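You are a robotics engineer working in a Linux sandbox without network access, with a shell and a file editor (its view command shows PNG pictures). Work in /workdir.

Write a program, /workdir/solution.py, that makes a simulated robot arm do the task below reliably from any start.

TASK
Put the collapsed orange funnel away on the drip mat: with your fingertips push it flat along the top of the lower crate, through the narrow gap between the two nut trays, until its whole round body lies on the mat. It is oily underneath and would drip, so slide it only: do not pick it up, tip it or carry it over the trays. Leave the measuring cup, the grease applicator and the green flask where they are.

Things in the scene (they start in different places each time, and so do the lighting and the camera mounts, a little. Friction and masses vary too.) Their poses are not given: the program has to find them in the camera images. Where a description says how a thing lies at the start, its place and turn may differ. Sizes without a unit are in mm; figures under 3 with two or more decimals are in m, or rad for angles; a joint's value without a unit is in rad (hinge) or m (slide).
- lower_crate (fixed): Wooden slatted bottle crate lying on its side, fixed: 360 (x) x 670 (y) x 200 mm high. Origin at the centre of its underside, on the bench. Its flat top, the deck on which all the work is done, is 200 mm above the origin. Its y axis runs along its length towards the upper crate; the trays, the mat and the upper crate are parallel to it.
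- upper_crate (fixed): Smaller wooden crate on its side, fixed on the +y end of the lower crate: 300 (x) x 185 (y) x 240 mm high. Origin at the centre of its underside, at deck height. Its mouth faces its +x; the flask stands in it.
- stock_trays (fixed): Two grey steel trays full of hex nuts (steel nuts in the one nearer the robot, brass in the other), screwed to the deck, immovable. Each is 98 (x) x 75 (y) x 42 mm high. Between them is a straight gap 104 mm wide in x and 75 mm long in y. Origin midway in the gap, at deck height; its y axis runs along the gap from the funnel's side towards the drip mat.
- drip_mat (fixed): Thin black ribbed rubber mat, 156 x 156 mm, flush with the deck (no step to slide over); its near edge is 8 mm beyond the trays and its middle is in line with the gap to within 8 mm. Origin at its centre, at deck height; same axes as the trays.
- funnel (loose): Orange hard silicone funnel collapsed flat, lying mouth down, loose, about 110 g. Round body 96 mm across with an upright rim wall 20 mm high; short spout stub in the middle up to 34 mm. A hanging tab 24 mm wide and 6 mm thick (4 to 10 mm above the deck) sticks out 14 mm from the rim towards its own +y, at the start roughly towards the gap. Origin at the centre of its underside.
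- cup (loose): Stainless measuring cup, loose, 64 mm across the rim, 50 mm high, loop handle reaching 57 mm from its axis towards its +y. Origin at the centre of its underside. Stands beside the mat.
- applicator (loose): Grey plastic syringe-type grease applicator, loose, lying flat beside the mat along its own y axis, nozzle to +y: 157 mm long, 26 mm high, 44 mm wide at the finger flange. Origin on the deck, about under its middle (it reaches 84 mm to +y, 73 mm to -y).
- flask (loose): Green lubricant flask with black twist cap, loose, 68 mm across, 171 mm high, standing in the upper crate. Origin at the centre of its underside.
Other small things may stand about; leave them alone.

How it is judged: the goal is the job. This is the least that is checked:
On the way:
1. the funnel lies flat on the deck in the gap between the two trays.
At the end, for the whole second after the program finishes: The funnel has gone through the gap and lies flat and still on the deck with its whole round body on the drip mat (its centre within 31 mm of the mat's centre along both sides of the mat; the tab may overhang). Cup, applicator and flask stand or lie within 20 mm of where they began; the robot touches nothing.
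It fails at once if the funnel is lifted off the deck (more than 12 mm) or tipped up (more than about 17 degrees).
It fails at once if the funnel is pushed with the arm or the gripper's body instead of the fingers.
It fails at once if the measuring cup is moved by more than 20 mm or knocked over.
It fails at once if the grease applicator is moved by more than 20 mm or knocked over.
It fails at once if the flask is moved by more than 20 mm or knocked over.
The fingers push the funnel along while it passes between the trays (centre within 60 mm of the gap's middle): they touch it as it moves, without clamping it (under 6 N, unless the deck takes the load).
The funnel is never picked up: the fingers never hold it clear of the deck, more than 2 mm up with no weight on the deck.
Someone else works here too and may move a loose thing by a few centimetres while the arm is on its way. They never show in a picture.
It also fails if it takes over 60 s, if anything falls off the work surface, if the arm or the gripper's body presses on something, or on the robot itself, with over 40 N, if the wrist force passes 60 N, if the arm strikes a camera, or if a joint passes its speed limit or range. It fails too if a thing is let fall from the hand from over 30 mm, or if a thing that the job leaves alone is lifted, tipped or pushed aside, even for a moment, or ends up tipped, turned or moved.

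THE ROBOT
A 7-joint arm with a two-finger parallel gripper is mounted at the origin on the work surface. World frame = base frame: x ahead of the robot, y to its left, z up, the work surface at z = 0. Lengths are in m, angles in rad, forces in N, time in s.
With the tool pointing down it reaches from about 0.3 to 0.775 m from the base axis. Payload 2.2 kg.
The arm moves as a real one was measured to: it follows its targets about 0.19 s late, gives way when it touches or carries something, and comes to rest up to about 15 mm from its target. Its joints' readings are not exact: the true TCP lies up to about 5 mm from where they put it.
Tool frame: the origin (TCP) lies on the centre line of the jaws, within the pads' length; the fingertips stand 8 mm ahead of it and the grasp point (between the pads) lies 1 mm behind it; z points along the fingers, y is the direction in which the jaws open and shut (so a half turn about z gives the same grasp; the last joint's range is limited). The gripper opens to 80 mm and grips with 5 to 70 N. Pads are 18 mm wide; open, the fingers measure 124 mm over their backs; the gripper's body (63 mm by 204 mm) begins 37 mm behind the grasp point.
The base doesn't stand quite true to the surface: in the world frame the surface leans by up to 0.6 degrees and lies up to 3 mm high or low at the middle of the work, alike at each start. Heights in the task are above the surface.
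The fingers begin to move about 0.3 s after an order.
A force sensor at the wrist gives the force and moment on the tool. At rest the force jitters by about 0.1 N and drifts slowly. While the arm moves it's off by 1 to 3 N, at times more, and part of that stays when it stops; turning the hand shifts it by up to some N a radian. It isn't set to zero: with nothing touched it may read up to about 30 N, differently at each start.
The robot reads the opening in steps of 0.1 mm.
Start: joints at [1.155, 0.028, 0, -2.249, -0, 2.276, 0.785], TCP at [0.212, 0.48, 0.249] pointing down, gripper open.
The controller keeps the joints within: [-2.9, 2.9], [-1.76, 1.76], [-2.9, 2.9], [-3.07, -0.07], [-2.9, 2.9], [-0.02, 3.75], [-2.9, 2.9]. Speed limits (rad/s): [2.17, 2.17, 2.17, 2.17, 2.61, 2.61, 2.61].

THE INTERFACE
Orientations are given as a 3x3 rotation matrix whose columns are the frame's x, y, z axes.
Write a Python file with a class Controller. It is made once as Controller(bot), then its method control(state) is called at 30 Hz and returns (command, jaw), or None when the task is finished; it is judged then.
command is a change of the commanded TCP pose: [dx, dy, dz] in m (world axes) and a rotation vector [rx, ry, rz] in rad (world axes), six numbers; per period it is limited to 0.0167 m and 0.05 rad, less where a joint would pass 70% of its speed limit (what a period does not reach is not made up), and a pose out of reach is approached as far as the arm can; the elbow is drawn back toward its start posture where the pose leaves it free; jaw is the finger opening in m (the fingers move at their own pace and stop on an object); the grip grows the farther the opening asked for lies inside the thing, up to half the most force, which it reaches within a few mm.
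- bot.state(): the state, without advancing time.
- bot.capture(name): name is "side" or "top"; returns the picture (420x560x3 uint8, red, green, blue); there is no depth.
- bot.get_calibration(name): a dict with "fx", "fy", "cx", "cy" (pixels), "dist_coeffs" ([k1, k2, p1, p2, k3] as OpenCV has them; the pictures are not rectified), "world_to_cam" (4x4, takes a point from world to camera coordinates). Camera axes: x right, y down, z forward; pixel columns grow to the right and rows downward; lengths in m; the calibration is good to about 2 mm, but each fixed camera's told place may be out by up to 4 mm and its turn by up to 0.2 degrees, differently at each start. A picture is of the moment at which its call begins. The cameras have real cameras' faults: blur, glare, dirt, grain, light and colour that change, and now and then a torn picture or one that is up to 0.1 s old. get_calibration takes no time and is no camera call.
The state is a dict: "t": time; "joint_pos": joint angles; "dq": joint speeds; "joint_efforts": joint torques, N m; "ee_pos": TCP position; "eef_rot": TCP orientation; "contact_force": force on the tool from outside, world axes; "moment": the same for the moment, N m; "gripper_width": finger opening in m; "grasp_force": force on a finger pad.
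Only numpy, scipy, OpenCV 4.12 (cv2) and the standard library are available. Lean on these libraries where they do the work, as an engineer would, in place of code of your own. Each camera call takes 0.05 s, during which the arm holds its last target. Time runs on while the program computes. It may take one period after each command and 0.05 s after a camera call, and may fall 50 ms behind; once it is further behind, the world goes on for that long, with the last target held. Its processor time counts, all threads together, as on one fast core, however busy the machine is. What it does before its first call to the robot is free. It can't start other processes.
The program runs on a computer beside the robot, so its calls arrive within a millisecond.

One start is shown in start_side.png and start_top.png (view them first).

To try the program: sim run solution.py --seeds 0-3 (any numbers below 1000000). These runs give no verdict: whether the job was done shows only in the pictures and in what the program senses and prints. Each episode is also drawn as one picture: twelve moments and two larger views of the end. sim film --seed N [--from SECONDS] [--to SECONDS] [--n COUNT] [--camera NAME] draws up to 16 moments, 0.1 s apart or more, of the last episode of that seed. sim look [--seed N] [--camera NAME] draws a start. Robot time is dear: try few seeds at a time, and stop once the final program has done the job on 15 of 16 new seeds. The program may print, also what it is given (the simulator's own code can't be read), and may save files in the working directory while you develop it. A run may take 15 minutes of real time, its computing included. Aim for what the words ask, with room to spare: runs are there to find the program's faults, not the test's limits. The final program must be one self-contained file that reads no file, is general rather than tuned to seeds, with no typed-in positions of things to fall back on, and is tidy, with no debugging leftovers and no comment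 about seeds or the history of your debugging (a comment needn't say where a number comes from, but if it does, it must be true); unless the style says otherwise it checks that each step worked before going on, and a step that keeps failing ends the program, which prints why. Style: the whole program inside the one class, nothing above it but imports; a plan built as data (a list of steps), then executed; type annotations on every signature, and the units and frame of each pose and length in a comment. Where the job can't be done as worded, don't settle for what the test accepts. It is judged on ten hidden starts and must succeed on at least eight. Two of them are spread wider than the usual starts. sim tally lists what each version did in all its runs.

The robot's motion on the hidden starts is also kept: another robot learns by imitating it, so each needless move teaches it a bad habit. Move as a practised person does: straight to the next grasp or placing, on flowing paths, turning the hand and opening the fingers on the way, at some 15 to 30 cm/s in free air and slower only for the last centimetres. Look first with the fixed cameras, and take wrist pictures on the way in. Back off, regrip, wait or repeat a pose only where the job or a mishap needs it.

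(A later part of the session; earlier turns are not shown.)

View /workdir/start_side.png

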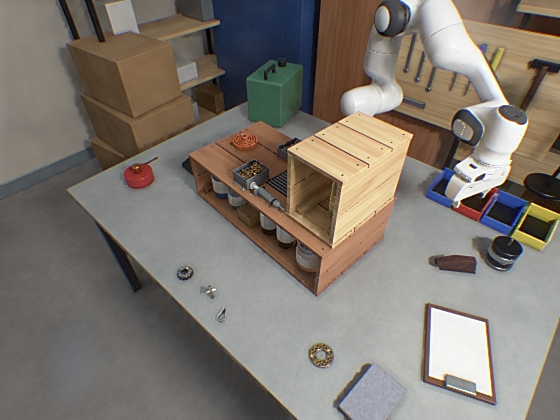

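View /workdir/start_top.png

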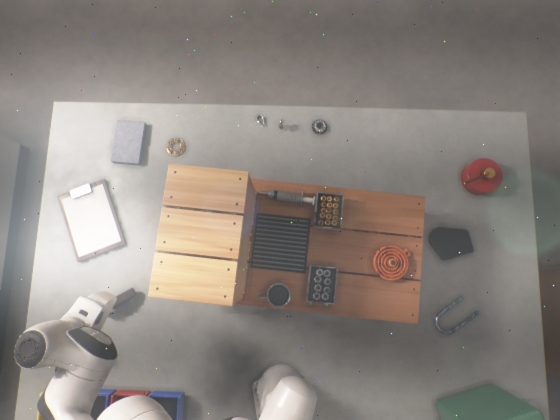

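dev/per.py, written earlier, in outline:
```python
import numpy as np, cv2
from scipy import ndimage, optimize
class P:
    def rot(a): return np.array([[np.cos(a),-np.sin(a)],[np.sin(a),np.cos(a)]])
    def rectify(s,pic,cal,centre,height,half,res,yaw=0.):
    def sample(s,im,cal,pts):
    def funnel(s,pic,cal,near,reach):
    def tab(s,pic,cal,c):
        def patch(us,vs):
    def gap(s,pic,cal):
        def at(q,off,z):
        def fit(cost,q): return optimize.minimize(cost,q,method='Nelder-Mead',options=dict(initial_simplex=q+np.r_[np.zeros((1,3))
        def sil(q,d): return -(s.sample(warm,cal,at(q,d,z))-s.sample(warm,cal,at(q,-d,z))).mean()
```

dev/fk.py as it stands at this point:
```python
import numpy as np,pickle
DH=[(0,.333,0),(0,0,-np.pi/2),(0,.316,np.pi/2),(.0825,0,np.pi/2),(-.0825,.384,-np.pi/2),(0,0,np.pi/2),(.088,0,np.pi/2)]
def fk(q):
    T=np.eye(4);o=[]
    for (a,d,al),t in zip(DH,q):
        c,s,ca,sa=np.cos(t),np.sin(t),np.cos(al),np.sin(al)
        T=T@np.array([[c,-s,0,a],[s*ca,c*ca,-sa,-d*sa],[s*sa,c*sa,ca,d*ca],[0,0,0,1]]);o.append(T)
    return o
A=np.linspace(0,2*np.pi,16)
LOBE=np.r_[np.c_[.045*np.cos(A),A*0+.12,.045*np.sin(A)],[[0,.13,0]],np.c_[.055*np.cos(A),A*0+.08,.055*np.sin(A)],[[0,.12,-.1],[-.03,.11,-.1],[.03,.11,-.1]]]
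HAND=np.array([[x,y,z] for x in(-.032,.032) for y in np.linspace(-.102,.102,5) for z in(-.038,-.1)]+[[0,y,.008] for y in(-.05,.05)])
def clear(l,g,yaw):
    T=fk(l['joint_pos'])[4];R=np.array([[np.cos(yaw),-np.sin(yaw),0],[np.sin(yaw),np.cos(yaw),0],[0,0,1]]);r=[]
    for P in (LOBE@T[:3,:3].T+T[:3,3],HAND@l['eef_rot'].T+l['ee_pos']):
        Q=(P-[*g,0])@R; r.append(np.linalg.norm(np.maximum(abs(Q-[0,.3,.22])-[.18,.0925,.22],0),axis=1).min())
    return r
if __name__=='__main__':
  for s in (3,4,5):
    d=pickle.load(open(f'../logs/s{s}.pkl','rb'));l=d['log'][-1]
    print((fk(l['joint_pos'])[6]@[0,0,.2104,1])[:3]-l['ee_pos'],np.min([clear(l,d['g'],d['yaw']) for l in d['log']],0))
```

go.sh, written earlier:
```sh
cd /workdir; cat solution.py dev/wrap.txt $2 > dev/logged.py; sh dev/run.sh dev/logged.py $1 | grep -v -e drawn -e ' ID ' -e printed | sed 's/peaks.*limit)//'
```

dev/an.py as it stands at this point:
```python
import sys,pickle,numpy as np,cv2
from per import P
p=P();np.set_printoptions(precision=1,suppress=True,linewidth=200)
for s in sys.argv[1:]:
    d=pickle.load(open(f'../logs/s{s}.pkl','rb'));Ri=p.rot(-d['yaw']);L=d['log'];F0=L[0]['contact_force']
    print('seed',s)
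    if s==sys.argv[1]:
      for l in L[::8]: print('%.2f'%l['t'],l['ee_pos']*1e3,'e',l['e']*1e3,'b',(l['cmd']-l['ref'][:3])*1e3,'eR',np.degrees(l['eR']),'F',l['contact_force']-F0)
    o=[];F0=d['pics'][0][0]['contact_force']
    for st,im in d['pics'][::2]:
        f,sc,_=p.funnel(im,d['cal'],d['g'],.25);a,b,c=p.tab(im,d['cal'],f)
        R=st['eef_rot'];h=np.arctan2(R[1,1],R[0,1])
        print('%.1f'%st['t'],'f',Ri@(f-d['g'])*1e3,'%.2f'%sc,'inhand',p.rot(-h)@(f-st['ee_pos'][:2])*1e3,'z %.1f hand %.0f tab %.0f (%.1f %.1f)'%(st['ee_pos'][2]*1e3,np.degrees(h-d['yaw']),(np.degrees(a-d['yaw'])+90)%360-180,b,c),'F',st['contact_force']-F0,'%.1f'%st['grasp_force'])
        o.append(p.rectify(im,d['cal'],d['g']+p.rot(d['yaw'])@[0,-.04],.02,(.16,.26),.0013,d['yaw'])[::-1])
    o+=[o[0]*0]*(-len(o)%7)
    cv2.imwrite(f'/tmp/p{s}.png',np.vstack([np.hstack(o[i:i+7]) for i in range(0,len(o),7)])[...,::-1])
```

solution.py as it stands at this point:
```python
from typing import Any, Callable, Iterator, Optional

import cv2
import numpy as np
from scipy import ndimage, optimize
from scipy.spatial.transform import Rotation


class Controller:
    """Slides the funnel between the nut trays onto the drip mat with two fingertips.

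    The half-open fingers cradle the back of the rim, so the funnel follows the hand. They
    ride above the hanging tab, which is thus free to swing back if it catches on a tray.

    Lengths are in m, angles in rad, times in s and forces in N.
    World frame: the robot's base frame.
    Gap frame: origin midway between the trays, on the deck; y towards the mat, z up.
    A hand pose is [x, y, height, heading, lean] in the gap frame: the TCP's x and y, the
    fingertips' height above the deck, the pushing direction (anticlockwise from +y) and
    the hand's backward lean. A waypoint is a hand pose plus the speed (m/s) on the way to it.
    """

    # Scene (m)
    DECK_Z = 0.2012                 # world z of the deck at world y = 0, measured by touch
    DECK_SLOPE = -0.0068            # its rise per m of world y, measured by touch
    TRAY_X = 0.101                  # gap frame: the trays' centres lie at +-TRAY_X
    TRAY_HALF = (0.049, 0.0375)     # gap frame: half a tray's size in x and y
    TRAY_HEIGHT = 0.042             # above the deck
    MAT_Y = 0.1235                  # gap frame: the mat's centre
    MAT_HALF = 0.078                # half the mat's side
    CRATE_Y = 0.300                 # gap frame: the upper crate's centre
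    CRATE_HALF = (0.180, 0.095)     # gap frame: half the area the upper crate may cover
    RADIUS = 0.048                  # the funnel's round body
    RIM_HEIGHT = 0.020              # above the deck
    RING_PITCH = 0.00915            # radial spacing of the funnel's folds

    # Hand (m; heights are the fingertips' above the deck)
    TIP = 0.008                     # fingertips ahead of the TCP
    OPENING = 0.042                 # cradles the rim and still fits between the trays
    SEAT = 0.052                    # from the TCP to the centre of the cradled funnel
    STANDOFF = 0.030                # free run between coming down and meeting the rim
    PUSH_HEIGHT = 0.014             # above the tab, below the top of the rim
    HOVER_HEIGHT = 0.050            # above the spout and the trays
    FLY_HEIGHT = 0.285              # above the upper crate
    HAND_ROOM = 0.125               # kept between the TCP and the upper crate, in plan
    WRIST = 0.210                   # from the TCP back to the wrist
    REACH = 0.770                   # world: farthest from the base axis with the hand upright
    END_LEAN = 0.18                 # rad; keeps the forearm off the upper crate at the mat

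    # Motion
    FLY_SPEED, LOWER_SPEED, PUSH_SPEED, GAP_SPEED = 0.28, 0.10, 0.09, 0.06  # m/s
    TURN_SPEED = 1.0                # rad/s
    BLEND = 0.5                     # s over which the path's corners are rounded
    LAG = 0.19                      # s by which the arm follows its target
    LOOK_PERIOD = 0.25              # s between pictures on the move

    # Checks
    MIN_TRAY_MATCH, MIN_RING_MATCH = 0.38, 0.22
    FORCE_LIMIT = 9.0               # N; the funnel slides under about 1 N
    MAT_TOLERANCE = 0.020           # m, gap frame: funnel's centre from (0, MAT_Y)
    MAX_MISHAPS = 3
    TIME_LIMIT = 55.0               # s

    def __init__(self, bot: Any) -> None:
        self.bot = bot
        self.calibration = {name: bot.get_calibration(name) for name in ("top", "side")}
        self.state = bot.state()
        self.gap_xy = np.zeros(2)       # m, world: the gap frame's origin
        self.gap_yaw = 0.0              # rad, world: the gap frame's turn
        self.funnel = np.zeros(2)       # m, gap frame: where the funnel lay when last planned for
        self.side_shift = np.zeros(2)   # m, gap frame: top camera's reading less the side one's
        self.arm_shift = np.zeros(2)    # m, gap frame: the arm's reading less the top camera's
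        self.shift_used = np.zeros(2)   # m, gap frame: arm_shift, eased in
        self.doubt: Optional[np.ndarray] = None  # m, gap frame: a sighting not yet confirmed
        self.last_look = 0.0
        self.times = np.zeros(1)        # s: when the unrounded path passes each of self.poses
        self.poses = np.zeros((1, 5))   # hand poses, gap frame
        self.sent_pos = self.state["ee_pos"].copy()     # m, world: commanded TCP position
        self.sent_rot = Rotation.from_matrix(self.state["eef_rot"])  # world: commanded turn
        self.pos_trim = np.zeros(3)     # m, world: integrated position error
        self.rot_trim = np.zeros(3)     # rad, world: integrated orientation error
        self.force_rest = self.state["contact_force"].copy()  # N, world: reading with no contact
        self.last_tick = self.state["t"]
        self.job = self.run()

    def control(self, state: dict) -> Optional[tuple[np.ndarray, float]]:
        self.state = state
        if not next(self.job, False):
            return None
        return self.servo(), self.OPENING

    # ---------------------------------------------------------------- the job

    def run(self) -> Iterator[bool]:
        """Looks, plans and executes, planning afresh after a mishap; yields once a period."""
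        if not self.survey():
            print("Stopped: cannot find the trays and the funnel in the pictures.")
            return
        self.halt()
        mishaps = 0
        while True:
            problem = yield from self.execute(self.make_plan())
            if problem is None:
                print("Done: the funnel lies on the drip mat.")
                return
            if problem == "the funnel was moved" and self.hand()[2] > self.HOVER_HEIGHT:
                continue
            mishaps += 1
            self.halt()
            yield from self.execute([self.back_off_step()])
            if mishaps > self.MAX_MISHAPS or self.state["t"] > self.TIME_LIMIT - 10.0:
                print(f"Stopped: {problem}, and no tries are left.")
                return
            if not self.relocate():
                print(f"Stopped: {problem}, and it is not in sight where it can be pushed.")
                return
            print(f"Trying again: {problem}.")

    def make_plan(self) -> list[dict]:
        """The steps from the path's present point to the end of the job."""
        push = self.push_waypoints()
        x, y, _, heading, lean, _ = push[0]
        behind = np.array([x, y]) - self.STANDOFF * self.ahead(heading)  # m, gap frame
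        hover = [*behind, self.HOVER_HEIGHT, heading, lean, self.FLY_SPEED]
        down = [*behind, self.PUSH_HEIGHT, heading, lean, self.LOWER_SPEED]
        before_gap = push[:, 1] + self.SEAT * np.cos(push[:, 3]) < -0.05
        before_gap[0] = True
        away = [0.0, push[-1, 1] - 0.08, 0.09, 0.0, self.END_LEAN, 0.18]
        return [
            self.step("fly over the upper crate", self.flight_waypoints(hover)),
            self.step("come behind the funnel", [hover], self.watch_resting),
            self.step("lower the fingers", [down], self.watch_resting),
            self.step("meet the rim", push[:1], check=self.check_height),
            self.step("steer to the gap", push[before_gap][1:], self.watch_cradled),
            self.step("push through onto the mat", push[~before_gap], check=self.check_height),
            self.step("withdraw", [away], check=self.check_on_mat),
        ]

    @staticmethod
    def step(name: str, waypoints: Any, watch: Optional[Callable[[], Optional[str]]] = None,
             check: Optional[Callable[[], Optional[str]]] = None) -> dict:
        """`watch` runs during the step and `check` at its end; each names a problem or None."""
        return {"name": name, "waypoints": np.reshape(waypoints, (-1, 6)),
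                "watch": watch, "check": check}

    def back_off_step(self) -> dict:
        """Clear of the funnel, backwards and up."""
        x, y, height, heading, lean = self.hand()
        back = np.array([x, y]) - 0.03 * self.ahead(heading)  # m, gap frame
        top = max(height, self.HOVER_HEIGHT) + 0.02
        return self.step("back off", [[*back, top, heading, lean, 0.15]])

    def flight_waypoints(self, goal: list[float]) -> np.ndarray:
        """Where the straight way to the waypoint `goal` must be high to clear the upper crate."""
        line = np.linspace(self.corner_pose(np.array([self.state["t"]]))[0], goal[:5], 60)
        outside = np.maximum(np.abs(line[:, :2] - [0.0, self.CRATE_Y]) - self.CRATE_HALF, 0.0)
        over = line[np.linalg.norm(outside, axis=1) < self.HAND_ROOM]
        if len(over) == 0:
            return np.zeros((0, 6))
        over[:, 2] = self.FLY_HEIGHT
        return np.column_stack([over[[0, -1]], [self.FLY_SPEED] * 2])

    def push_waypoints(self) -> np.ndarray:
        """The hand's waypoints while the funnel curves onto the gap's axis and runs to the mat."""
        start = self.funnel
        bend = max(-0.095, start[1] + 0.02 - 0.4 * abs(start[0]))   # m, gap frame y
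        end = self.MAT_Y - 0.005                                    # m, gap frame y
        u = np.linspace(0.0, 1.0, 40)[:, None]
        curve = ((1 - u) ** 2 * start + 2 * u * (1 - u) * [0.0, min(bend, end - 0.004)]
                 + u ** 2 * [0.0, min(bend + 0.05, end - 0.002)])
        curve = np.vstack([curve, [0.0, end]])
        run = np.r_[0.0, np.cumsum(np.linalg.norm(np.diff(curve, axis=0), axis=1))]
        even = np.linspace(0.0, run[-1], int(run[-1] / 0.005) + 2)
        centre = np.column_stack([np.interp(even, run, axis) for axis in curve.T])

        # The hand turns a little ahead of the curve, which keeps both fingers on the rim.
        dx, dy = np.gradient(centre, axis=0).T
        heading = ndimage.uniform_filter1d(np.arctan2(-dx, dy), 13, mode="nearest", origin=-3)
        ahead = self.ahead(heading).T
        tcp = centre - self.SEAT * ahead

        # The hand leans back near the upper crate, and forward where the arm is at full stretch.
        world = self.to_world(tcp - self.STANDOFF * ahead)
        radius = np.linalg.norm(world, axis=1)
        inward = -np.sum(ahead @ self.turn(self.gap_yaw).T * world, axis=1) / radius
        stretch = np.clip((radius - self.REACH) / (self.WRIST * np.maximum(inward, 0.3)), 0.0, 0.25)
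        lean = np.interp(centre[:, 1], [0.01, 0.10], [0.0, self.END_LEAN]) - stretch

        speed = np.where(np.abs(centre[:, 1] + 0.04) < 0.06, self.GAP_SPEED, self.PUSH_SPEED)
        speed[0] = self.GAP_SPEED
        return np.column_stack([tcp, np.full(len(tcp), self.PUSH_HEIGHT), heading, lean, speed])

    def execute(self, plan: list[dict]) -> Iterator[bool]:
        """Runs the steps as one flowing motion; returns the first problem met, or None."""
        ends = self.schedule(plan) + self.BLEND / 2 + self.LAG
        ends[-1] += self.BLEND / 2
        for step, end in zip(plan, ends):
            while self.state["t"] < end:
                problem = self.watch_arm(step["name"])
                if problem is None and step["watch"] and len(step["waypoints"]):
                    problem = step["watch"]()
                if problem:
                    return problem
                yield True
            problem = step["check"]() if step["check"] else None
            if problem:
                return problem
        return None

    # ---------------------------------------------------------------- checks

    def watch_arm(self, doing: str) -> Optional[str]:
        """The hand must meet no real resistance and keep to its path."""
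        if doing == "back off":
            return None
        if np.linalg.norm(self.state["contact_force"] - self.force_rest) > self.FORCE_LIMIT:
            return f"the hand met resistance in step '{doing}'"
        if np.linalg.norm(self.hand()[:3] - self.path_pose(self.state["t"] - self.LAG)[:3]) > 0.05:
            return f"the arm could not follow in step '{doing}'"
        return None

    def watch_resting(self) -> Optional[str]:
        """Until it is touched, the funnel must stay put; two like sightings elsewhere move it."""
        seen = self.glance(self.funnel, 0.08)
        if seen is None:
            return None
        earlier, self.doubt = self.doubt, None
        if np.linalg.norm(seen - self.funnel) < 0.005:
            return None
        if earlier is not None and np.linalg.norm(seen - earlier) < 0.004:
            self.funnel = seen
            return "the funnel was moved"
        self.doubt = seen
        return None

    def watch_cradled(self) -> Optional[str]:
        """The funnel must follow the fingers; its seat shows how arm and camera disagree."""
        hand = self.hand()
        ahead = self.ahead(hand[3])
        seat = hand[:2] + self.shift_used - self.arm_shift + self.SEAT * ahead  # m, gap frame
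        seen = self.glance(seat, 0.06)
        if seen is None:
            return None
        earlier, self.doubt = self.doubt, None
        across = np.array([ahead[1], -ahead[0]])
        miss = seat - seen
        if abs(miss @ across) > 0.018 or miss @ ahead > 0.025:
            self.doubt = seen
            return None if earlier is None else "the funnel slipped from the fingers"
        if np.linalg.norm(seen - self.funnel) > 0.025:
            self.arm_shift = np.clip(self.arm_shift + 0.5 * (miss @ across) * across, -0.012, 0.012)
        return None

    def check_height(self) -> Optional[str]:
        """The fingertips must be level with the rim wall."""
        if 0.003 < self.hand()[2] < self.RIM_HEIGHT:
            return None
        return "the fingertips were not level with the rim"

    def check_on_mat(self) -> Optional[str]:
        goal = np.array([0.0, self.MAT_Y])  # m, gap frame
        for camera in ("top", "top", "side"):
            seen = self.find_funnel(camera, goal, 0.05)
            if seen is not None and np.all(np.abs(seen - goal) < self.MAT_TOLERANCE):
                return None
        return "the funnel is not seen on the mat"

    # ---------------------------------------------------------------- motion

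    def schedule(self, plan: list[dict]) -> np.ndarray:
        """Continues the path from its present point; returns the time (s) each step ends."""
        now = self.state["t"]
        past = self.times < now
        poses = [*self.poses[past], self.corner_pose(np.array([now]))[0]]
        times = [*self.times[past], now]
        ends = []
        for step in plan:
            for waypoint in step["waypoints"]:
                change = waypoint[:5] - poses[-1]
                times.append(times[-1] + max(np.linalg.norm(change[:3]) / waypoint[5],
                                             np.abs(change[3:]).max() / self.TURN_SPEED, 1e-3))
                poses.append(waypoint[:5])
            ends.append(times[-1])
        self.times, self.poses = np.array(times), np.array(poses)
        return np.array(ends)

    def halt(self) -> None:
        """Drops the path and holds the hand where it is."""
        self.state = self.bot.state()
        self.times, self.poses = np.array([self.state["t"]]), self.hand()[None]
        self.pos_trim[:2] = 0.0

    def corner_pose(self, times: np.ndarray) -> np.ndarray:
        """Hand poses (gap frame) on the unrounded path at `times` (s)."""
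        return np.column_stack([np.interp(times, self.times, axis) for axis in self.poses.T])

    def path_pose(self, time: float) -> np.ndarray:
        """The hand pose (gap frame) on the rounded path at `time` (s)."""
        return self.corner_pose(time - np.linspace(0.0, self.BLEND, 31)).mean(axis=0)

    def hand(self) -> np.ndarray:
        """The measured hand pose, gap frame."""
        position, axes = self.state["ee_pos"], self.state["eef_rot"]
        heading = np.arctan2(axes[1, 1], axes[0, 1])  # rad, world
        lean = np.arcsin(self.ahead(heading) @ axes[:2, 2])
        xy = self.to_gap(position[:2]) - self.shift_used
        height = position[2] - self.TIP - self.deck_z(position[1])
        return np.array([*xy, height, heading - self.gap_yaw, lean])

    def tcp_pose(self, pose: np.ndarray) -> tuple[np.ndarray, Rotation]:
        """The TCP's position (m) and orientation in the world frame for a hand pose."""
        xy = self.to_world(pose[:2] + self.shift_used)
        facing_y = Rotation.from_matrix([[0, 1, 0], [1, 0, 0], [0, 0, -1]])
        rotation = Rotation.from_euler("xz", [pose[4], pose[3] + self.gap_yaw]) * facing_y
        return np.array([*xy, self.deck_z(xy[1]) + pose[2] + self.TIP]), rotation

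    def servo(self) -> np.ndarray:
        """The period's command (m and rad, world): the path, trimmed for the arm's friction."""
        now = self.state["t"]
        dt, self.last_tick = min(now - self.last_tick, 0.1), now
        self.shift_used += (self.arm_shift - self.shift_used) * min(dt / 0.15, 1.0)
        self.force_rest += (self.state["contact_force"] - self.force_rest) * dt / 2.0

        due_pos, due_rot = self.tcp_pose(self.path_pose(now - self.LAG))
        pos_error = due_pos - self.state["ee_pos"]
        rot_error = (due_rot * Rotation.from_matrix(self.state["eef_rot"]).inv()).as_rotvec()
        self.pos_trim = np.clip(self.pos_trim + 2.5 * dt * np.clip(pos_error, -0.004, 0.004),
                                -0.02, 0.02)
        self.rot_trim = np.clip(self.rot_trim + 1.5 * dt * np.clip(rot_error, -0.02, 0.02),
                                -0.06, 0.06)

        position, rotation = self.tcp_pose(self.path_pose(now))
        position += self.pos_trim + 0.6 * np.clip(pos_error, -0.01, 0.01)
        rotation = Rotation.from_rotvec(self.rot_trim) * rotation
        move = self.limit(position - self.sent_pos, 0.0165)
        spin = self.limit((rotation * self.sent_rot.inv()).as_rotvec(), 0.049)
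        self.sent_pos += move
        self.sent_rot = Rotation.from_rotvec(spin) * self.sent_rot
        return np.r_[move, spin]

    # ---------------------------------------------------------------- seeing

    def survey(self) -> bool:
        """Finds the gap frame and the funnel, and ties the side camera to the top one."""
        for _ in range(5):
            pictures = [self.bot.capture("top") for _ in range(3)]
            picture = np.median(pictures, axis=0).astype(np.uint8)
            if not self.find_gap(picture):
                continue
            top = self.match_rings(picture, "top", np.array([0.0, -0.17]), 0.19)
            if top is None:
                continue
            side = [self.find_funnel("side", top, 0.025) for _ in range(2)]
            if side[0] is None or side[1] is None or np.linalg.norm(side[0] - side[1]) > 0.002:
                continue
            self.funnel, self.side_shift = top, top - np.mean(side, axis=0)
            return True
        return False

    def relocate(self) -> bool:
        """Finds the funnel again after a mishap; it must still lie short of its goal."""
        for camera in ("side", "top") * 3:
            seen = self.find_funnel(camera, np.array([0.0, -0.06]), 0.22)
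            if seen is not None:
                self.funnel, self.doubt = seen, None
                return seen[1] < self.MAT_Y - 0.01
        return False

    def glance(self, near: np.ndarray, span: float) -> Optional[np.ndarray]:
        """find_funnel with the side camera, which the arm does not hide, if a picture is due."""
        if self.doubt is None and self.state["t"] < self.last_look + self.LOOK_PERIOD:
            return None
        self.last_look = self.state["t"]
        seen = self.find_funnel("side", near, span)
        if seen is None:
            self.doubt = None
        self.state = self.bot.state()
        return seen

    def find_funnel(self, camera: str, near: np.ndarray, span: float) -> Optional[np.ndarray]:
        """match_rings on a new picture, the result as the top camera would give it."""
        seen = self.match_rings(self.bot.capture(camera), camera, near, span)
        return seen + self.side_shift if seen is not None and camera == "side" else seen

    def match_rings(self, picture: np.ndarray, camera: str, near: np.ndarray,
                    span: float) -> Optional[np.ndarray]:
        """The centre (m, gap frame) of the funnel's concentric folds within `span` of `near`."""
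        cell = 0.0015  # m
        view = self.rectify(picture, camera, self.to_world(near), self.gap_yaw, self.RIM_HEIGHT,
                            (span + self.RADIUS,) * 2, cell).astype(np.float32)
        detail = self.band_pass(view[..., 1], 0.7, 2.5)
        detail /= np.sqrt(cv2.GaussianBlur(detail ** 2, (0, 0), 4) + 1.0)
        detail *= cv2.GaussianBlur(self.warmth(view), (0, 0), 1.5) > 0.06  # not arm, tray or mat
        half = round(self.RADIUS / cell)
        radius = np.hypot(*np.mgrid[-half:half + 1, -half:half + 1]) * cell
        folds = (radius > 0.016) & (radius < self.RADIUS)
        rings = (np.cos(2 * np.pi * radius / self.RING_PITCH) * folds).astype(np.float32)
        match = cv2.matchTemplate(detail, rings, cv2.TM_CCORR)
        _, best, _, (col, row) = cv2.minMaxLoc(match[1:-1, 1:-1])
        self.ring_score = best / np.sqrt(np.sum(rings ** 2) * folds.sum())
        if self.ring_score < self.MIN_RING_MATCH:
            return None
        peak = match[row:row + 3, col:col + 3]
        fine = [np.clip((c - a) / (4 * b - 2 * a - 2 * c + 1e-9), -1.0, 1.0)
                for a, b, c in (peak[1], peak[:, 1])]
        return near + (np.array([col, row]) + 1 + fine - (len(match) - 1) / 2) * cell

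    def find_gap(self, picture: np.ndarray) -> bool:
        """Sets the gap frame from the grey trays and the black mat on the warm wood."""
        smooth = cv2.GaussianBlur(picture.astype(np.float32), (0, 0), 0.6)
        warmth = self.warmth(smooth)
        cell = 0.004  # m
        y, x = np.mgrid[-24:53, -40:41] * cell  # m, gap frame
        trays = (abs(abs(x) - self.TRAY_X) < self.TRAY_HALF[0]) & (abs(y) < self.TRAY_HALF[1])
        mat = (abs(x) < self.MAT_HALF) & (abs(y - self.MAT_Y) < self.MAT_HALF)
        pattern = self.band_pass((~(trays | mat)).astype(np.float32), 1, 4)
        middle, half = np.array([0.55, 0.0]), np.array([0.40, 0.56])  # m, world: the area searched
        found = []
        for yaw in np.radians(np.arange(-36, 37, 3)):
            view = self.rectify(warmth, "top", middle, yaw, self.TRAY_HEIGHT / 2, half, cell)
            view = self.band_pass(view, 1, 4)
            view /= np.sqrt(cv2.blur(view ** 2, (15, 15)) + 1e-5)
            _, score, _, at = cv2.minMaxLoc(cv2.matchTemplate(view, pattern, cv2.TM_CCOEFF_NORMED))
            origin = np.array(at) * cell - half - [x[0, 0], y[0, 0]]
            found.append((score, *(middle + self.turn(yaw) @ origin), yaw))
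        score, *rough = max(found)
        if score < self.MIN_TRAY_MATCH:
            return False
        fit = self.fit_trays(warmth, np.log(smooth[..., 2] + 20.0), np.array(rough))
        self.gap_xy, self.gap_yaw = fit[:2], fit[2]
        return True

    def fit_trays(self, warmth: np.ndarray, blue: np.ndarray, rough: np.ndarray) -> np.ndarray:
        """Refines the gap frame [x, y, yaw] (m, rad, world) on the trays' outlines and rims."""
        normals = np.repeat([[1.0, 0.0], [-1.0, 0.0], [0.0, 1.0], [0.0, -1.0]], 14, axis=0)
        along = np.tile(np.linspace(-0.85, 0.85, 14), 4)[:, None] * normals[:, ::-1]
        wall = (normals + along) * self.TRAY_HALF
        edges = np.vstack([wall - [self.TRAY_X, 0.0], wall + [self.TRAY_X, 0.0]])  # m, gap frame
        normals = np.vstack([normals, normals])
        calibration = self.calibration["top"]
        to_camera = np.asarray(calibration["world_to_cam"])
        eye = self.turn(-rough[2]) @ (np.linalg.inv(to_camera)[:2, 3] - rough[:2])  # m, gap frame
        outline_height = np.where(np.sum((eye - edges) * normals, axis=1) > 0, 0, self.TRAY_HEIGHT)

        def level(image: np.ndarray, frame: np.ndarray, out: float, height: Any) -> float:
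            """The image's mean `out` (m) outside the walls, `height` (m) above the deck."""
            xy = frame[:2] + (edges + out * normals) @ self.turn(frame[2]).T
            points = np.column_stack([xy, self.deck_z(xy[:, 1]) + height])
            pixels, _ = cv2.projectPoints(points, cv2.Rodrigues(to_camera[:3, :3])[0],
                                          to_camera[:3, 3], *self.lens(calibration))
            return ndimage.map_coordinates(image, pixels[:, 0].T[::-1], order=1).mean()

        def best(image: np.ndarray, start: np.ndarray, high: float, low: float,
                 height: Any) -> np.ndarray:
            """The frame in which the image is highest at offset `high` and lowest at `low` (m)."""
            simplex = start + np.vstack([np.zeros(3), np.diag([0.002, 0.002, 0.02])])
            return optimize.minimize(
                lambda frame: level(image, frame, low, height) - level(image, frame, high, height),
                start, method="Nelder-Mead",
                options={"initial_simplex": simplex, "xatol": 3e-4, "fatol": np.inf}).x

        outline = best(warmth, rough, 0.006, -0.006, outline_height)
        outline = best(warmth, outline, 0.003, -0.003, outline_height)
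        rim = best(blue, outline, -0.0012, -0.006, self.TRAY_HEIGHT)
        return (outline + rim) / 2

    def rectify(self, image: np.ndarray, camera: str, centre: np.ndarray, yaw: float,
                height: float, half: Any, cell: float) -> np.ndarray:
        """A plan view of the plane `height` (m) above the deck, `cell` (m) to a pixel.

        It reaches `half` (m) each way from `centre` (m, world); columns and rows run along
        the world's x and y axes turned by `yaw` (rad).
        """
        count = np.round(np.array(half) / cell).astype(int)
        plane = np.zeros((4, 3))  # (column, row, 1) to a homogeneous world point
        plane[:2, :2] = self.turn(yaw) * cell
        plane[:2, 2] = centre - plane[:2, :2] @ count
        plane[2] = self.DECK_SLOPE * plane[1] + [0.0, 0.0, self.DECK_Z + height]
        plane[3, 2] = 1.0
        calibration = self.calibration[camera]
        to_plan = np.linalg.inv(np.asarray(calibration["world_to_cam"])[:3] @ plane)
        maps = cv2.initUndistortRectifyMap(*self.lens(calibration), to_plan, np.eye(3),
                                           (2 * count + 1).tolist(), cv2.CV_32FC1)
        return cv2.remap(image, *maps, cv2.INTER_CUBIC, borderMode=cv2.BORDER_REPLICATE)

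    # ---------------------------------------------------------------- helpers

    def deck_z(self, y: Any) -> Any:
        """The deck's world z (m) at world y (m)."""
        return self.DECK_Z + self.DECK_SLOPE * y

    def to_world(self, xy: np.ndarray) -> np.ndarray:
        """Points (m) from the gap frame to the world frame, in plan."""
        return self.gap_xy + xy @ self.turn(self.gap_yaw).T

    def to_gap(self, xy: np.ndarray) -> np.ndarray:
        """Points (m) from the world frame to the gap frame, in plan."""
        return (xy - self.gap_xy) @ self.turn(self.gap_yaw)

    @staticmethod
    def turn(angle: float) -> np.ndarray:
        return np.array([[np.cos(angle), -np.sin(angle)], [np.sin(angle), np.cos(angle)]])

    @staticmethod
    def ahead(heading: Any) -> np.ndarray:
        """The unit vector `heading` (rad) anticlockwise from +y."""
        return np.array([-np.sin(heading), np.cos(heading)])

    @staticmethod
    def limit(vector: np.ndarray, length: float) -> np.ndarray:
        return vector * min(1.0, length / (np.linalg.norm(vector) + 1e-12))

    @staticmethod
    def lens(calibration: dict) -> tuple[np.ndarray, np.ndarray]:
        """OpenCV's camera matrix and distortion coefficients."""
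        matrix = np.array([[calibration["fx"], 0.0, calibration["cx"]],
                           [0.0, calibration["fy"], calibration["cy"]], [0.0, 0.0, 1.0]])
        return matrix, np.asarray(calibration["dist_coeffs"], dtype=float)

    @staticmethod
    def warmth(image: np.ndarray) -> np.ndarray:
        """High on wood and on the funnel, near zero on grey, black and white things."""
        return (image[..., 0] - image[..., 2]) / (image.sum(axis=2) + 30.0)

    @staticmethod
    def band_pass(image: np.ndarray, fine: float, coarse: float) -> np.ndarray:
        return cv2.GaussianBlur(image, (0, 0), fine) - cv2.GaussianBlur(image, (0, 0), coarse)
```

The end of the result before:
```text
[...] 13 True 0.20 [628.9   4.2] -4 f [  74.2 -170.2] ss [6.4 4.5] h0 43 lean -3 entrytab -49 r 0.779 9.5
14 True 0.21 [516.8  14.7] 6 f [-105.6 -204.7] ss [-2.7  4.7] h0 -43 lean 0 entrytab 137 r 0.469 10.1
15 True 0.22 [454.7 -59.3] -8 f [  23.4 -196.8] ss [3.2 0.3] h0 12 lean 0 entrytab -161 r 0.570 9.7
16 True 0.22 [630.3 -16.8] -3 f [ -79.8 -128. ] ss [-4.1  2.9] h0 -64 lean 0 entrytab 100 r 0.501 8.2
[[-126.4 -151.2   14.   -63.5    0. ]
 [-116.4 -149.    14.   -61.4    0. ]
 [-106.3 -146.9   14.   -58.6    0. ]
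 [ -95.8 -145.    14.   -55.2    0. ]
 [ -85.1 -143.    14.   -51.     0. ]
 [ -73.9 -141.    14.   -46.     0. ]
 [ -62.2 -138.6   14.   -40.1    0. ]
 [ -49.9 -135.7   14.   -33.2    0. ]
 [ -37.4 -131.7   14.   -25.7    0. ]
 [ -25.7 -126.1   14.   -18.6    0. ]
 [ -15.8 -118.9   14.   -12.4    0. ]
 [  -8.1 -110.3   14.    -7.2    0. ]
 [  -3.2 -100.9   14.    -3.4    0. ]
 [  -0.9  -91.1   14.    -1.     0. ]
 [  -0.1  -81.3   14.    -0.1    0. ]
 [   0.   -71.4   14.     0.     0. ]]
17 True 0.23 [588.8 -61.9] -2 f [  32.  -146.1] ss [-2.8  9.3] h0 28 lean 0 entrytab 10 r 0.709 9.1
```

```bash
cd /workdir/dev; cat > an2.py <<'E'
import sys;sys.path.insert(0,'/workdir')
import pickle,numpy as np,cv2
from per import P
from fk import clear
from solution import Controller
p=P();np.set_printoptions(precision=1,suppress=True,linewidth=200)
class Bot:
    def __init__(s,d): s.d=d
    def state(s): return s.d['log'][0]
    def get_calibration(s,n): return s.d['cal'][n]
V='-v' in sys.argv;K=[1e3,1e3,1e3,57.3,57.3];ends=[]
for s in [a for a in sys.argv[1:] if a[0]!='-']:
    d=pickle.load(open(f'../logs/s{s}.pkl','rb'));L=d['log'];c=Controller(Bot(d));c.gap_xy=d['g'];c.gap_yaw=d['yaw']
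    pu=[l for l in L if l['doing'][:4] in('stee','push')] or L
    z=np.array([l['hand'][2] for l in pu])*1e3;lk=d['looks'][-1];st=[k for k in d['looks'] if k['doing'][:5]=='steer']
    print('seed',s,'f0',d['looks'][0]['r']*1e3,'clear',np.min([clear(l,d['g'],d['yaw']) for l in L],0)*1e3,'z %.1f..%.1f'%(z.min(),z.max()),'F %.1f grip %.1f'%(max(np.linalg.norm(l['F']) for l in L),max(l['grasp_force'] for l in L)),'shift',L[-1]['shift']*1e3,'seen %d/%d'%(sum(k['r'] is not None for k in st),len(st)),'end',lk['cam'],None if lk['r'] is None else (lk['r']-[0,.1235])*1e3)
    ends.append(c.rectify(lk['pic'],lk['cam'],c.to_world(np.array([0,.07])),d['yaw'],.02,(.18,.15),.001)[::-1].copy());cv2.putText(ends[-1],s,(5,25),0,1,(255,0,0),2)
    o=[];c.MIN_RING_MATCH=-1
    for k in d['looks']:
        c.match_rings(k['pic'],k['cam'],k['near'],k['span']);sc=getattr(c,'ring_score',0)
        if k['r'] is not None:
            r=k['r']+(d['ss'] if k['cam']=='side' else 0)
            if V: print('  %.2f'%k['t'],k['cam'],k['doing'][:8],'%.2f'%sc,r*1e3,'inhand',p.rot(-k['hand'][3])@(r-k['hand'][:2]-k['used'])*1e3)
        elif V: print('  %.2f'%k['t'],k['cam'],k['doing'][:8],'%.2f'%sc,None)
        o.append(c.rectify(k['pic'],k['cam'],c.to_world(k['near']),d['yaw'],.02,(.12,.12),.001)[::-1])
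    o+=[o[0]*0]*(-len(o)%7)
    cv2.imwrite(f'/tmp/p{s}.png',np.vstack([np.hstack(o[i:i+7]) for i in range(0,len(o),7)])[...,::-1])
    if '-t' in sys.argv:
        for l in L[::3]:
            if l['t']>3.5: print('    %.2f'%l['t'],l['doing'][:6],l['hand']*K,'err',(l['hand']-l['due'])*K,'F',l['F'],'%.1f'%l['grasp_force'])
ends+=[ends[0]*0]*(-len(ends)%4)
cv2.imwrite('/tmp/ends.png',np.vstack([np.hstack(ends[i:i+4]) for i in range(0,len(ends),4)])[...,::-1])
E
sh go.sh 0,2,13,16; python3 an2.py -t 2; python3 an2.py -v 0 2 13 16
```

View /tmp/ends.png

```text
seed 0: ran (13.79 s, 0.06 s of it while the program computed)
  : {'wrist_N': 13.29, 'joint_speed': 0.39}
    Trying again: the hand met resistance in step 'steer to the gap'.
    Done: the funnel lies on the drip mat.
seed 2: ran (12.45 s, 0.07 s of it while the program computed)
  : {'wrist_N': 4.54, 'joint_speed': 0.4}
    Done: the funnel lies on the drip mat.
seed 13: ran (18.57 s, 0.07 s of it while the program computed)
  : {'wrist_N': 9.61, 'joint_speed': 0.44}
    Trying again: the hand met resistance in step 'steer to the gap'.
    Trying again: the funnel is not seen on the mat.
    Stopped: the fingertips were not level with the rim, and it is not in sight where it can be pushed.
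seed 16: ran (17.07 s, 0.06 s of it while the program computed)
  : {'wrist_N': 30.01, 'joint_speed': 0.27}
    Trying again: the funnel is not seen on the mat.
    Trying again: the hand met resistance in step 'lower the fingers'.
    Trying again: the hand met resistance in step 'lower the fingers'.
    Stopped: the hand met resistance in step 'lower the fingers', and no tries are left.
4 run
seed 2 f0 [ 102.9 -171.1] clear [58.6 39.7] z 12.1..17.2 F 4.7 grip 1.6 shift [-5.3 -4.3] seen 9/9 end top [ -2.9 -16.1]
    3.62 come b [  6.    0.5 224.5  30.8  -0.8] err [-4.8  0.3  2.2  0.1 -0.8] F [-1.  -0.7  0.1] 0.0
    3.72 come b [ 25.8 -28.1 200.8  33.8  -0.4] err [-5.4  0.7  1.1  0.3 -0.3] F [-0.  -0.1  0.9] 0.0
    3.87 come b [ 38.5 -47.5 186.1  35.3  -0.1] err [-6.4  0.5  1.3  0.  -0.1] F [-0.4 -0.1  0.8] 0.0
    3.97 come b [ 59.1 -74.1 166.   38.2   0.2] err [-6.2  2.9  3.8  0.1  0.2] F [0.3 1.5 0. ] 0.0
    4.12 come b [ 73.  -93.2 151.8  39.7   0.2] err [-6.1  3.1  4.6 -0.3  0.2] F [-0.8 -0.4  0.6] 0.0
    4.22 come b [  94.4 -122.6  129.6   42.6    0.1] err [-5.1  2.7  4.8 -0.2  0.1] F [0.  1.3 0.3] 0.0
    4.37 come b [ 108.3 -143.7  113.6   44.1   -0.1] err [-4.9  0.8  3.8 -0.5 -0.1] F [-1.9  0.5 -0.3] 0.0
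    4.47 come b [ 130.  -172.    90.1   47.2   -0.2] err [-3.6  1.5  2.8 -0.3 -0.2] F [-1.   2.1  0.5] 0.0
    4.62 come b [ 143.3 -190.    73.8   48.7   -0.1] err [-2.4  0.6  0.9 -0.4 -0.1] F [ 0.  -0.7  1.4] 0.0
    4.72 come b [ 159.5 -212.    50.2   50.9    0.1] err [ 0.6 -2.8 -2.9  0.   0.1] F [ 0.9 -0.6  1.2] 0.0
    4.87 lower  [ 166.6 -222.2   36.2   51.8    0.3] err [ 2.3 -5.2 -4.8  0.2  0.3] F [ 0.2 -0.2 -0.5] 0.0
    4.97 lower  [ 172.  -227.    21.1   52.5    0.4] err [ 5.4 -6.3 -6.   0.4  0.4] F [-0.5 -0.7 -0.5] 0.0
    5.12 lower  [ 174.  -224.7   16.4   52.7    0.4] err [ 9.2 -5.3 -4.5  0.6  0.4] F [ 0.2 -0.3 -0.6] 0.0
    5.22 meet t [ 174.9 -221.9   13.3   52.9    0.2] err [12.9 -4.7 -3.4  0.8  0.2] F [ 0.2  0.3 -0.3] 0.0
    5.32 meet t [ 172.7 -219.     9.1   53.     0.1] err [14.4 -4.7 -5.3  1.   0.1] F [ 0.5  0.7 -0.9] 0.0
    5.42 meet t [ 168.1 -216.     6.5   53.2    0.2] err [14.4 -5.3 -7.5  1.2  0.2] F [-0.6  0.8 -0.4] 0.0
    5.52 meet t [ 162.5 -212.3    7.    53.1    0.2] err [14.  -5.5 -7.   1.2  0.2] F [-0.8  0.   0.1] 0.0
    5.62 meet t [ 156.2 -207.5    9.9   52.8    0.2] err [13.5 -4.8 -4.1  1.2  0.2] F [-0.   0.3  0.4] 0.0
    5.77 steer  [ 145.7 -199.4   13.4   52.     0.1] err [12.8 -3.4 -0.6  1.1  0.1] F [-0.  -0.2  0.5] 0.2
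    5.87 steer  [ 138.2 -194.8   13.6   51.1    0.1] err [12.4 -3.6 -0.4  1.   0.1] F [ 0.  -1.3  0.6] 0.2
    6.02 steer  [ 125.4 -187.8   12.3   49.5    0.1] err [10.9 -3.9 -1.7  0.9  0.1] F [-0.3  0.3  0.1] 0.2
    6.12 steer  [ 117.1 -182.9   12.2   48.2    0.2] err [10.2 -3.9 -1.8  0.8  0.2] F [ 0.1 -0.3  0.1] 0.2
    6.27 steer  [ 104.  -173.7   12.5   46.     0.3] err [ 8.5 -2.1 -1.5  0.7  0.3] F [-0.1 -1.  -0.2] 0.1
    6.37 steer  [  95.6 -168.3   13.    44.3    0.3] err [ 7.6 -1.6 -1.   0.7  0.3] F [ 0.1  1.3 -0.2] 0.1
    6.52 steer  [  84.  -159.1   13.4   41.3    0.3] err [ 7.3  0.2 -0.6  0.6  0.3] F [ 0.1 -0.3 -0.3] 0.1
    6.62 steer  [  75.8 -154.7   13.6   39.     0.3] err [ 6.6 -0.1 -0.4  0.7  0.3] F [ 0.1 -1.2 -0.8] 0.2
    6.77 steer  [  63.4 -148.5   13.7   35.2    0.2] err [ 4.6 -0.3 -0.3  0.7  0.2] F [ 0.9  0.5 -0.5] 0.1
    6.87 steer  [  55.7 -144.8   13.9   32.6    0.2] err [ 3.3 -0.5 -0.1  0.7  0.2] F [ 0.7 -0.2  0.7] 0.1
    7.02 steer  [  45.1 -138.5   14.    28.3    0.2] err [ 1.4  0.6 -0.   0.6  0.2] F [ 0.3 -0.  -0.2] 0.1
    7.12 steer  [  39.3 -134.9   14.2   25.6    0.1] err [0.8 1.1 0.2 0.6 0.1] F [ 1.1 -0.1  0.2] 0.1
    7.27 steer  [  31.4 -129.7   14.2   21.3    0.1] err [0.4 1.5 0.2 0.5 0.1] F [-0.5 -1.9  0.6] 0.7
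    7.37 steer  [  26.5 -128.    14.1   18.4   -0. ] err [ 0.4 -0.3  0.1  0.4 -0. ] F [-0.6 -1.6  0.4] 0.5
    7.52 steer  [  19.2 -124.1   14.2   14.1   -0.1] err [-0.1 -2.2  0.2  0.2 -0.1] F [-0.1 -1.6 -0.3] 0.6
    7.62 steer  [  14.7 -119.9   14.3   11.5   -0. ] err [-0.4 -2.2  0.3  0.1 -0. ] F [-0.3 -2.7  0.7] 0.6
    7.77 steer  [   9.  -110.    14.3    7.8    0. ] err [-0.6  0.7  0.3 -0.   0. ] F [-1.4 -0.6 -0.3] 0.4
    7.87 push t [   6.  -103.4   14.3    5.8    0.1] err [-0.7  2.2  0.3 -0.   0.1] F [-2.  -1.8  0.2] 0.9
    7.97 push t [  2.8 -99.   14.3   3.7   0.1] err [-1.5  1.2  0.3 -0.2  0.1] F [-1.7 -2.8  0.6] 1.2
    8.07 push t [ -0.3 -96.5  14.3   2.    0. ] err [-2.7 -1.9  0.3 -0.5  0. ] F [-2.6 -2.8  0.9] 1.4
    8.17 push t [ -2.5 -93.1  14.3   0.7   0. ] err [-3.8 -4.3  0.3 -0.7  0. ] F [-1.8 -3.7  0.1] 1.2
    8.27 push t [ -2.8 -85.9  14.4  -0.2   0. ] err [-3.4 -3.1  0.4 -0.8  0. ] F [-1.6 -1.7 -0.4] 0.9
    8.37 push t [ -1.5 -76.4  14.5  -0.5  -0. ] err [-1.7  0.5  0.5 -0.7 -0. ] F [-0.6 -0.6  0.1] 0.5
    8.47 push t [ -0.2 -67.6  14.4  -0.6  -0.1] err [-0.3  3.2  0.4 -0.6 -0.1] F [ 0.9 -0.6  0.1] 0.4
    8.57 push t [  0.3 -61.7  14.2  -0.6  -0.1] err [ 0.3  3.2  0.2 -0.6 -0.1] F [ 0.4 -0.2 -0.3] 0.3
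    8.67 push t [  0.1 -57.6  13.9  -0.5  -0.1] err [ 0.1  1.3 -0.1 -0.5 -0.1] F [ 0.2 -0.2 -0. ] 0.3
    8.77 push t [ -0.3 -53.5  13.9  -0.4  -0.1] err [-0.3 -0.6 -0.1 -0.4 -0.1] F [-0.1 -0.5 -0.5] 0.3
    8.87 push t [ -0.5 -48.1  14.1  -0.3  -0.1] err [-0.5 -1.3  0.1 -0.3 -0.3] F [0.3 0.  0.1] 0.2
    8.97 push t [ -0.3 -41.7  14.2  -0.1  -0.1] err [-0.3 -1.2  0.2 -0.1 -0.7] F [ 0.2  0.2 -0.7] 0.1
    9.07 push t [ -0.  -34.6  14.2   0.1   0.1] err [-0.  -1.1  0.2  0.1 -1. ] F [ 0.7 -0.3 -0.3] 0.1
    9.17 push t [  0.1 -27.   14.    0.1   0.8] err [ 0.1 -1.   0.   0.1 -1.1] F [ 0.6 -0.5 -0.6] 0.2
    9.27 push t [  0.2 -18.8  14.   -0.1   1.7] err [ 0.2 -0.9 -0.  -0.1 -1.1] F [ 0.5 -0.1 -0.7] 0.1
    9.37 push t [ 0.1 -9.9 13.9 -0.4  2.7] err [ 0.1 -0.8 -0.1 -0.4 -1. ] F [ 0.4  0.6 -0.2] 0.1
    9.47 push t [ 0.1 -0.5 13.8 -0.7  3.8] err [ 0.1 -0.4 -0.2 -0.7 -1. ] F [ 0.7  0.4 -0.4] 0.1
    9.57 push t [-0.   9.  14.  -0.8  5. ] err [-0.   0.2 -0.  -0.8 -0.9] F [ 1.3  0.  -0.4] 0.1
    9.67 push t [-0.1 18.2 14.2 -0.8  6.1] err [-0.1  0.3  0.2 -0.8 -0.7] F [ 0.6  0.6 -0. ] 0.1
    9.77 push t [-0.3 26.9 14.5 -0.7  7.3] err [-0.3  0.1  0.5 -0.7 -0.6] F [ 0.4 -0.2 -0.6] 0.1
    9.87 push t [-0.5 35.5 14.9 -0.6  8.3] err [-0.5 -0.4  0.9 -0.6 -0.4] F [-0.1  0.3 -0.5] 0.2
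    9.97 push t [-1.  44.  15.2 -0.4  9.1] err [-1.  -0.8  1.2 -0.4 -0.3] F [-0.  -0.3  0.7] 0.1
    10.07 push t [-1.5 51.2 15.5 -0.3  9.7] err [-1.5  0.3 -0.2 -0.3 -0.2] F [-0.1  0.3  0.6] 0.1
    10.17 push t [-1.6 54.7 16.4 -0.2 10. ] err [-1.6  2.  -3.3 -0.2 -0.2] F [ 0.1  0.7 -0.4] 0.1
    10.27 withdr [-0.3 54.5 20.2 -0.2 10.1] err [-0.3  4.2 -6.  -0.2 -0.2] F [ 0.2  0.2 -0.4] 0.0
    10.37 withdr [ 1.5 51.5 28.3 -0.2 10.3] err [ 1.5  7.9 -6.6 -0.2 -0.1] F [ 0.1  1.1 -0.3] 0.0
    10.47 withdr [ 2.3 42.6 40.6 -0.3 10.7] err [ 2.3 10.  -5.6 -0.3  0.3] F [-0.1  1.5 -0.2] 0.0
    10.57 withdr [ 2.2 28.  55.3 -0.5 11.1] err [ 2.2  8.4 -3.3 -0.5  0.8] F [ 0.4  0.9 -0.5] 0.0
    10.67 withdr [ 1.1 11.9 69.4 -0.6 11.4] err [ 1.1  4.  -0.2 -0.6  1.1] F [ 0.6 -0.  -0.4] 0.0
    10.77 withdr [-0.4 -0.5 80.6 -0.7 11.5] err [-0.4  0.7  2.2 -0.7  1.2] F [ 0.2 -0.5  0.6] 0.0
    10.87 withdr [-1.3 -7.1 87.5 -0.7 11.4] err [-1.3  0.7  2.9 -0.7  1.1] F [-0.3 -0.6  0.8] 0.0
    10.97 withdr [-1.4 -9.4 90.5 -0.5 11.3] err [-1.4  2.5  2.  -0.5  1. ] F [0.2 0.4 0.2] 0.0
    11.07 withdr [-1.5 -9.9 91.4 -0.3 11.1] err [-1.5  3.6  1.4 -0.3  0.8] F [-0.1  0.2  0.3] 0.0
seed 0 f0 [ -13.8 -129.9] clear [54.8 40. ] z 10.2..16.9 F 15.8 grip 7.3 shift [-3.   0.3] seen 5/6 end top [ -1.9 -10.5]
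  0.00 top  0.82 [ -13.8 -129.9] inhand [ 494.2 -510.9]
  0.00 side  0.39 [ -13.8 -129.9] inhand [ 494.2 -510.9]
  0.00 side  0.39 [ -13.8 -129.9] inhand [ 494.2 -510.9]
  2.88 side come beh 0.37 [ -13.8 -129.9] inhand [ 210.5 -163.4]
  3.12 side come beh 0.37 [ -13.8 -129.9] inhand [ 175.2 -120.5]
  3.38 side come beh 0.37 [ -13.8 -129.9] inhand [136.5 -78. ]
  3.62 side come beh 0.37 [ -13.8 -129.8] inhand [101.1 -34.8]
  3.88 side come beh 0.36 [ -13.9 -129.6] inhand [65.5  9. ]
  4.12 side come beh 0.32 [ -13.7 -129.8] inhand [32.4 49.7]
  4.38 side lower th 0.33 [ -13.9 -129.6] inhand [ 2.7 79.9]
  4.62 side lower th 0.29 [ -14.  -129.6] inhand [-5.7 85.6]
  5.17 side steer to 0.34 [ -11.5 -125.4] inhand [-3.1 59.3]
  5.42 side steer to 0.33 [  -1.8 -108.7] inhand [ 2.3 57.3]
  5.67 side steer to 0.29 [  1.7 -88.6] inhand [ 2.9 57.3]
  5.92 side steer to 0.36 [  4.  -75.5] inhand [ 4.6 56.8]
  7.31 side back off 0.43 [ 11.2 -65. ] inhand [14.  88.3]
  7.76 side come beh 0.40 [ 11.6 -64.5] inhand [17.3 86. ]
  8.01 side come beh 0.41 [ 10.9 -65.6] inhand [12.  80.4]
  8.26 side lower th 0.39 [ 10.9 -65.5] inhand [ 4.8 79. ]
  8.97 side steer to 0.41 [  9.8 -63.3] inhand [ 0.2 56.4]
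  9.22 side steer to 0.21 None
  12.44 top withdraw 0.38 [ -1.9 113. ] inhand [  1.9 123. ]
seed 2 f0 [ 102.9 -171.1] clear [58.6 39.7] z 12.1..17.2 F 4.7 grip 1.6 shift [-5.3 -4.3] seen 9/9 end top [ -2.9 -16.1]
  0.00 top  0.79 [ 102.9 -171.1] inhand [ 613.4 -507.9]
  0.00 side  0.45 [ 102.9 -171.1] inhand [ 613.4 -507.9]
  0.00 side  0.45 [ 102.9 -171.1] inhand [ 613.4 -507.9]
  3.22 side come beh 0.45 [ 103.  -171.1] inhand [  45.2 -289.3]
  3.47 side come beh 0.44 [ 102.9 -171.1] inhand [   8.9 -233.6]
  3.72 side come beh 0.45 [ 103.  -171.1] inhand [ -12.3 -174.1]
  3.97 side come beh 0.42 [ 103.  -171.1] inhand [ -23.6 -115.7]
  4.22 side come beh 0.42 [ 102.9 -171. ] inhand [-27.3 -54.9]
  4.47 side come beh 0.36 [ 103. -171.] inhand [-19.7   8.1]
  4.72 side come beh 0.41 [ 102.8 -171.1] inhand [-6.8 61.7]
  4.97 side lower th 0.41 [ 102.8 -171. ] inhand [ 2.7 88.1]
  5.65 side steer to 0.39 [ 102.9 -170.6] inhand [-3.2 61.9]
  5.90 side steer to 0.34 [  92. -161.] inhand [-2.3 54.1]
  6.15 side steer to 0.32 [  76.4 -143.5] inhand [ 2.5 53.2]
  6.40 side steer to 0.31 [  61.4 -125.7] inhand [ 6.7 51.2]
  6.65 side steer to 0.39 [  44.  -111.5] inhand [ 7.  51.2]
  6.90 side steer to 0.41 [ 27.5 -99.2] inhand [ 6.6 52.2]
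  7.15 side steer to 0.43 [ 16.8 -87.1] inhand [ 6.4 52.8]
  7.40 side steer to 0.30 [ 10.1 -78.5] inhand [ 6.2 53.5]
  7.65 side steer to 0.40 [  4.7 -68.1] inhand [ 6.3 53.8]
  11.10 top withdraw 0.48 [ -2.9 107.4] inhand [  3.4 121.8]
seed 13 f0 [  74.2 -170.2] clear [52.6 49.1] z 10.6..19.4 F 8.9 grip 3.3 shift [-5.5 -2.1] seen 8/8 end top [-2.8 -7.4]
  0.00 top  0.86 [  74.2 -170.2] inhand [ 701.5 -400.6]
  0.00 side  0.60 [  74.1 -170.2] inhand [ 701.5 -400.6]
  0.00 side  0.60 [  74.2 -170.2] inhand [ 701.5 -400.6]
  2.82 side come beh 0.60 [  74.1 -170.1] inhand [ 158.7 -301.3]
  3.07 side come beh 0.60 [  74.1 -170.1] inhand [ 107.9 -258.4]
  3.32 side come beh 0.60 [  74.1 -170.1] inhand [  67.8 -207.7]
  3.57 side come beh 0.60 [  74.1 -170.1] inhand [  38.3 -152.1]
  3.82 side come beh 0.57 [  74.1 -170.1] inhand [ 16.  -94.3]
  4.07 side come beh 0.56 [  74.1 -170.1] inhand [  1.  -35.3]
  4.32 side come beh 0.55 [  74.2 -170. ] inhand [-4.4 27.4]
  4.57 side lower th 0.55 [  74.1 -169.9] inhand [-2.9 72.4]
  4.82 side lower th 0.55 [  74.1 -170. ] inhand [-2.7 86.3]
  5.40 side steer to 0.50 [  74.  -169.7] inhand [-5.6 59.6]
  5.65 side steer to 0.55 [  60.9 -153.1] inhand [-4.4 58.2]
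  5.90 side steer to 0.52 [  48.5 -135. ] inhand [-1.1 58.1]
  6.15 side steer to 0.54 [  35.8 -112.7] inhand [ 1.5 57.7]
  6.40 side steer to 0.53 [ 27.1 -95.7] inhand [ 5.3 56.4]
  6.65 side steer to 0.50 [ 16.6 -86.6] inhand [ 6.  57.6]
  6.90 side steer to 0.51 [  8.6 -79.4] inhand [ 7.3 58.3]
  8.18 side back off 0.51 [ 10.4 -61.8] inhand [16.5 99.7]
  8.63 side come beh 0.51 [ 10.3 -61.7] inhand [16.5 91.9]
  8.88 side lower th 0.49 [ 10.3 -61.7] inhand [11.2 81.8]
  9.63 side steer to 0.49 [  9.6 -60.7] inhand [ 1.8 57.8]
  13.02 top withdraw 0.14 None
  13.02 top withdraw 0.15 None
  13.02 side withdraw 0.10 None
  14.10 side back off 0.12 None
  14.10 top back off 0.35 [ -7.1 107.8] inhand [  0.2 150.4]
  14.57 side come beh 0.11 None
  14.82 side come beh 0.10 None
  15.07 side lower th 0.10 None
  15.32 side lower th 0.11 None
  17.17 side back off 0.11 None
  17.17 top back off 0.41 [ -2.8 116.1] inhand [ 4.6 88.6]
seed 16 f0 [ -79.8 -128. ] clear [60.2 51.2] z 11.5..18.2 F 52.6 grip 28.6 shift [ 1.2 -1. ] seen 8/8 end side None
  0.00 top  0.89 [ -79.8 -128. ] inhand [ 555.3 -433. ]
  0.00 side  0.53 [ -79.8 -128. ] inhand [ 555.3 -433. ]
  0.00 side  0.54 [ -79.8 -128. ] inhand [ 555.3 -433. ]
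  0.78 side come beh 0.54 [ -79.8 -128. ] inhand [ 553.2 -412.6]
  1.02 side come beh 0.54 [ -79.8 -128. ] inhand [ 536.4 -347.1]
  1.27 side come beh 0.53 [ -79.8 -128. ] inhand [ 499.5 -260.9]
  1.52 side come beh 0.54 [ -79.8 -128. ] inhand [ 457.5 -182.3]
  1.77 side come beh 0.53 [ -79.8 -128. ] inhand [ 406.4 -117.8]
  2.02 side come beh 0.53 [ -79.8 -128. ] inhand [348.  -59.7]
  2.27 side come beh 0.53 [ -79.8 -128. ] inhand [287.8  -8.6]
  2.52 side come beh 0.54 [ -79.7 -128. ] inhand [223.3  32.3]
  2.77 side come beh 0.49 [ -79.7 -128.1] inhand [149.2  61.2]
  3.02 side come beh 0.47 [ -79.6 -128.1] inhand [76.2 78.8]
  3.27 side lower th 0.49 [ -79.6 -128.1] inhand [14.8 84.4]
  3.52 side lower th 0.50 [ -79.7 -128.1] inhand [-7.7 82.6]
  4.14 side steer to 0.40 [ -78.4 -127.6] inhand [-2.2 51.7]
  4.39 side steer to 0.48 [ -61.4 -119.6] inhand [-1.3 50.9]
  4.64 side steer to 0.44 [ -41.8 -109.6] inhand [-1.5 51.1]
  4.89 side steer to 0.43 [-27.6 -98.9] inhand [-1.4 52.9]
  5.14 side steer to 0.49 [-19.  -91.6] inhand [-1.6 52. ]
  5.39 side steer to 0.43 [-11.1 -81.2] inhand [-1.3 53.5]
  5.64 side steer to 0.46 [ -5.9 -71.5] inhand [-1.7 52.6]
  5.89 side steer to 0.45 [ -0.7 -58.5] inhand [-1.3 53.8]
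  9.24 top withdraw 0.21 None
  9.24 top withdraw 0.21 None
  9.24 side withdraw 0.10 None
  10.32 side back off 0.11 None
  10.32 top back off 0.41 [ -3.4 107.3] inhand [ -5.8 151.8]
  10.79 side come beh 0.11 None
  11.04 side come beh 0.11 None
  12.22 side back off 0.11 None
  12.22 top back off 0.26 [ -3.6 107. ] inhand [ -1.4 114. ]
  12.69 side come beh 0.12 None
  13.94 side back off 0.11 None
  13.94 top back off 0.30 [ -3.6 107.5] inhand [  1.7 118.2]
  14.41 side come beh 0.12 None
  14.66 side lower th 0.11 None
```

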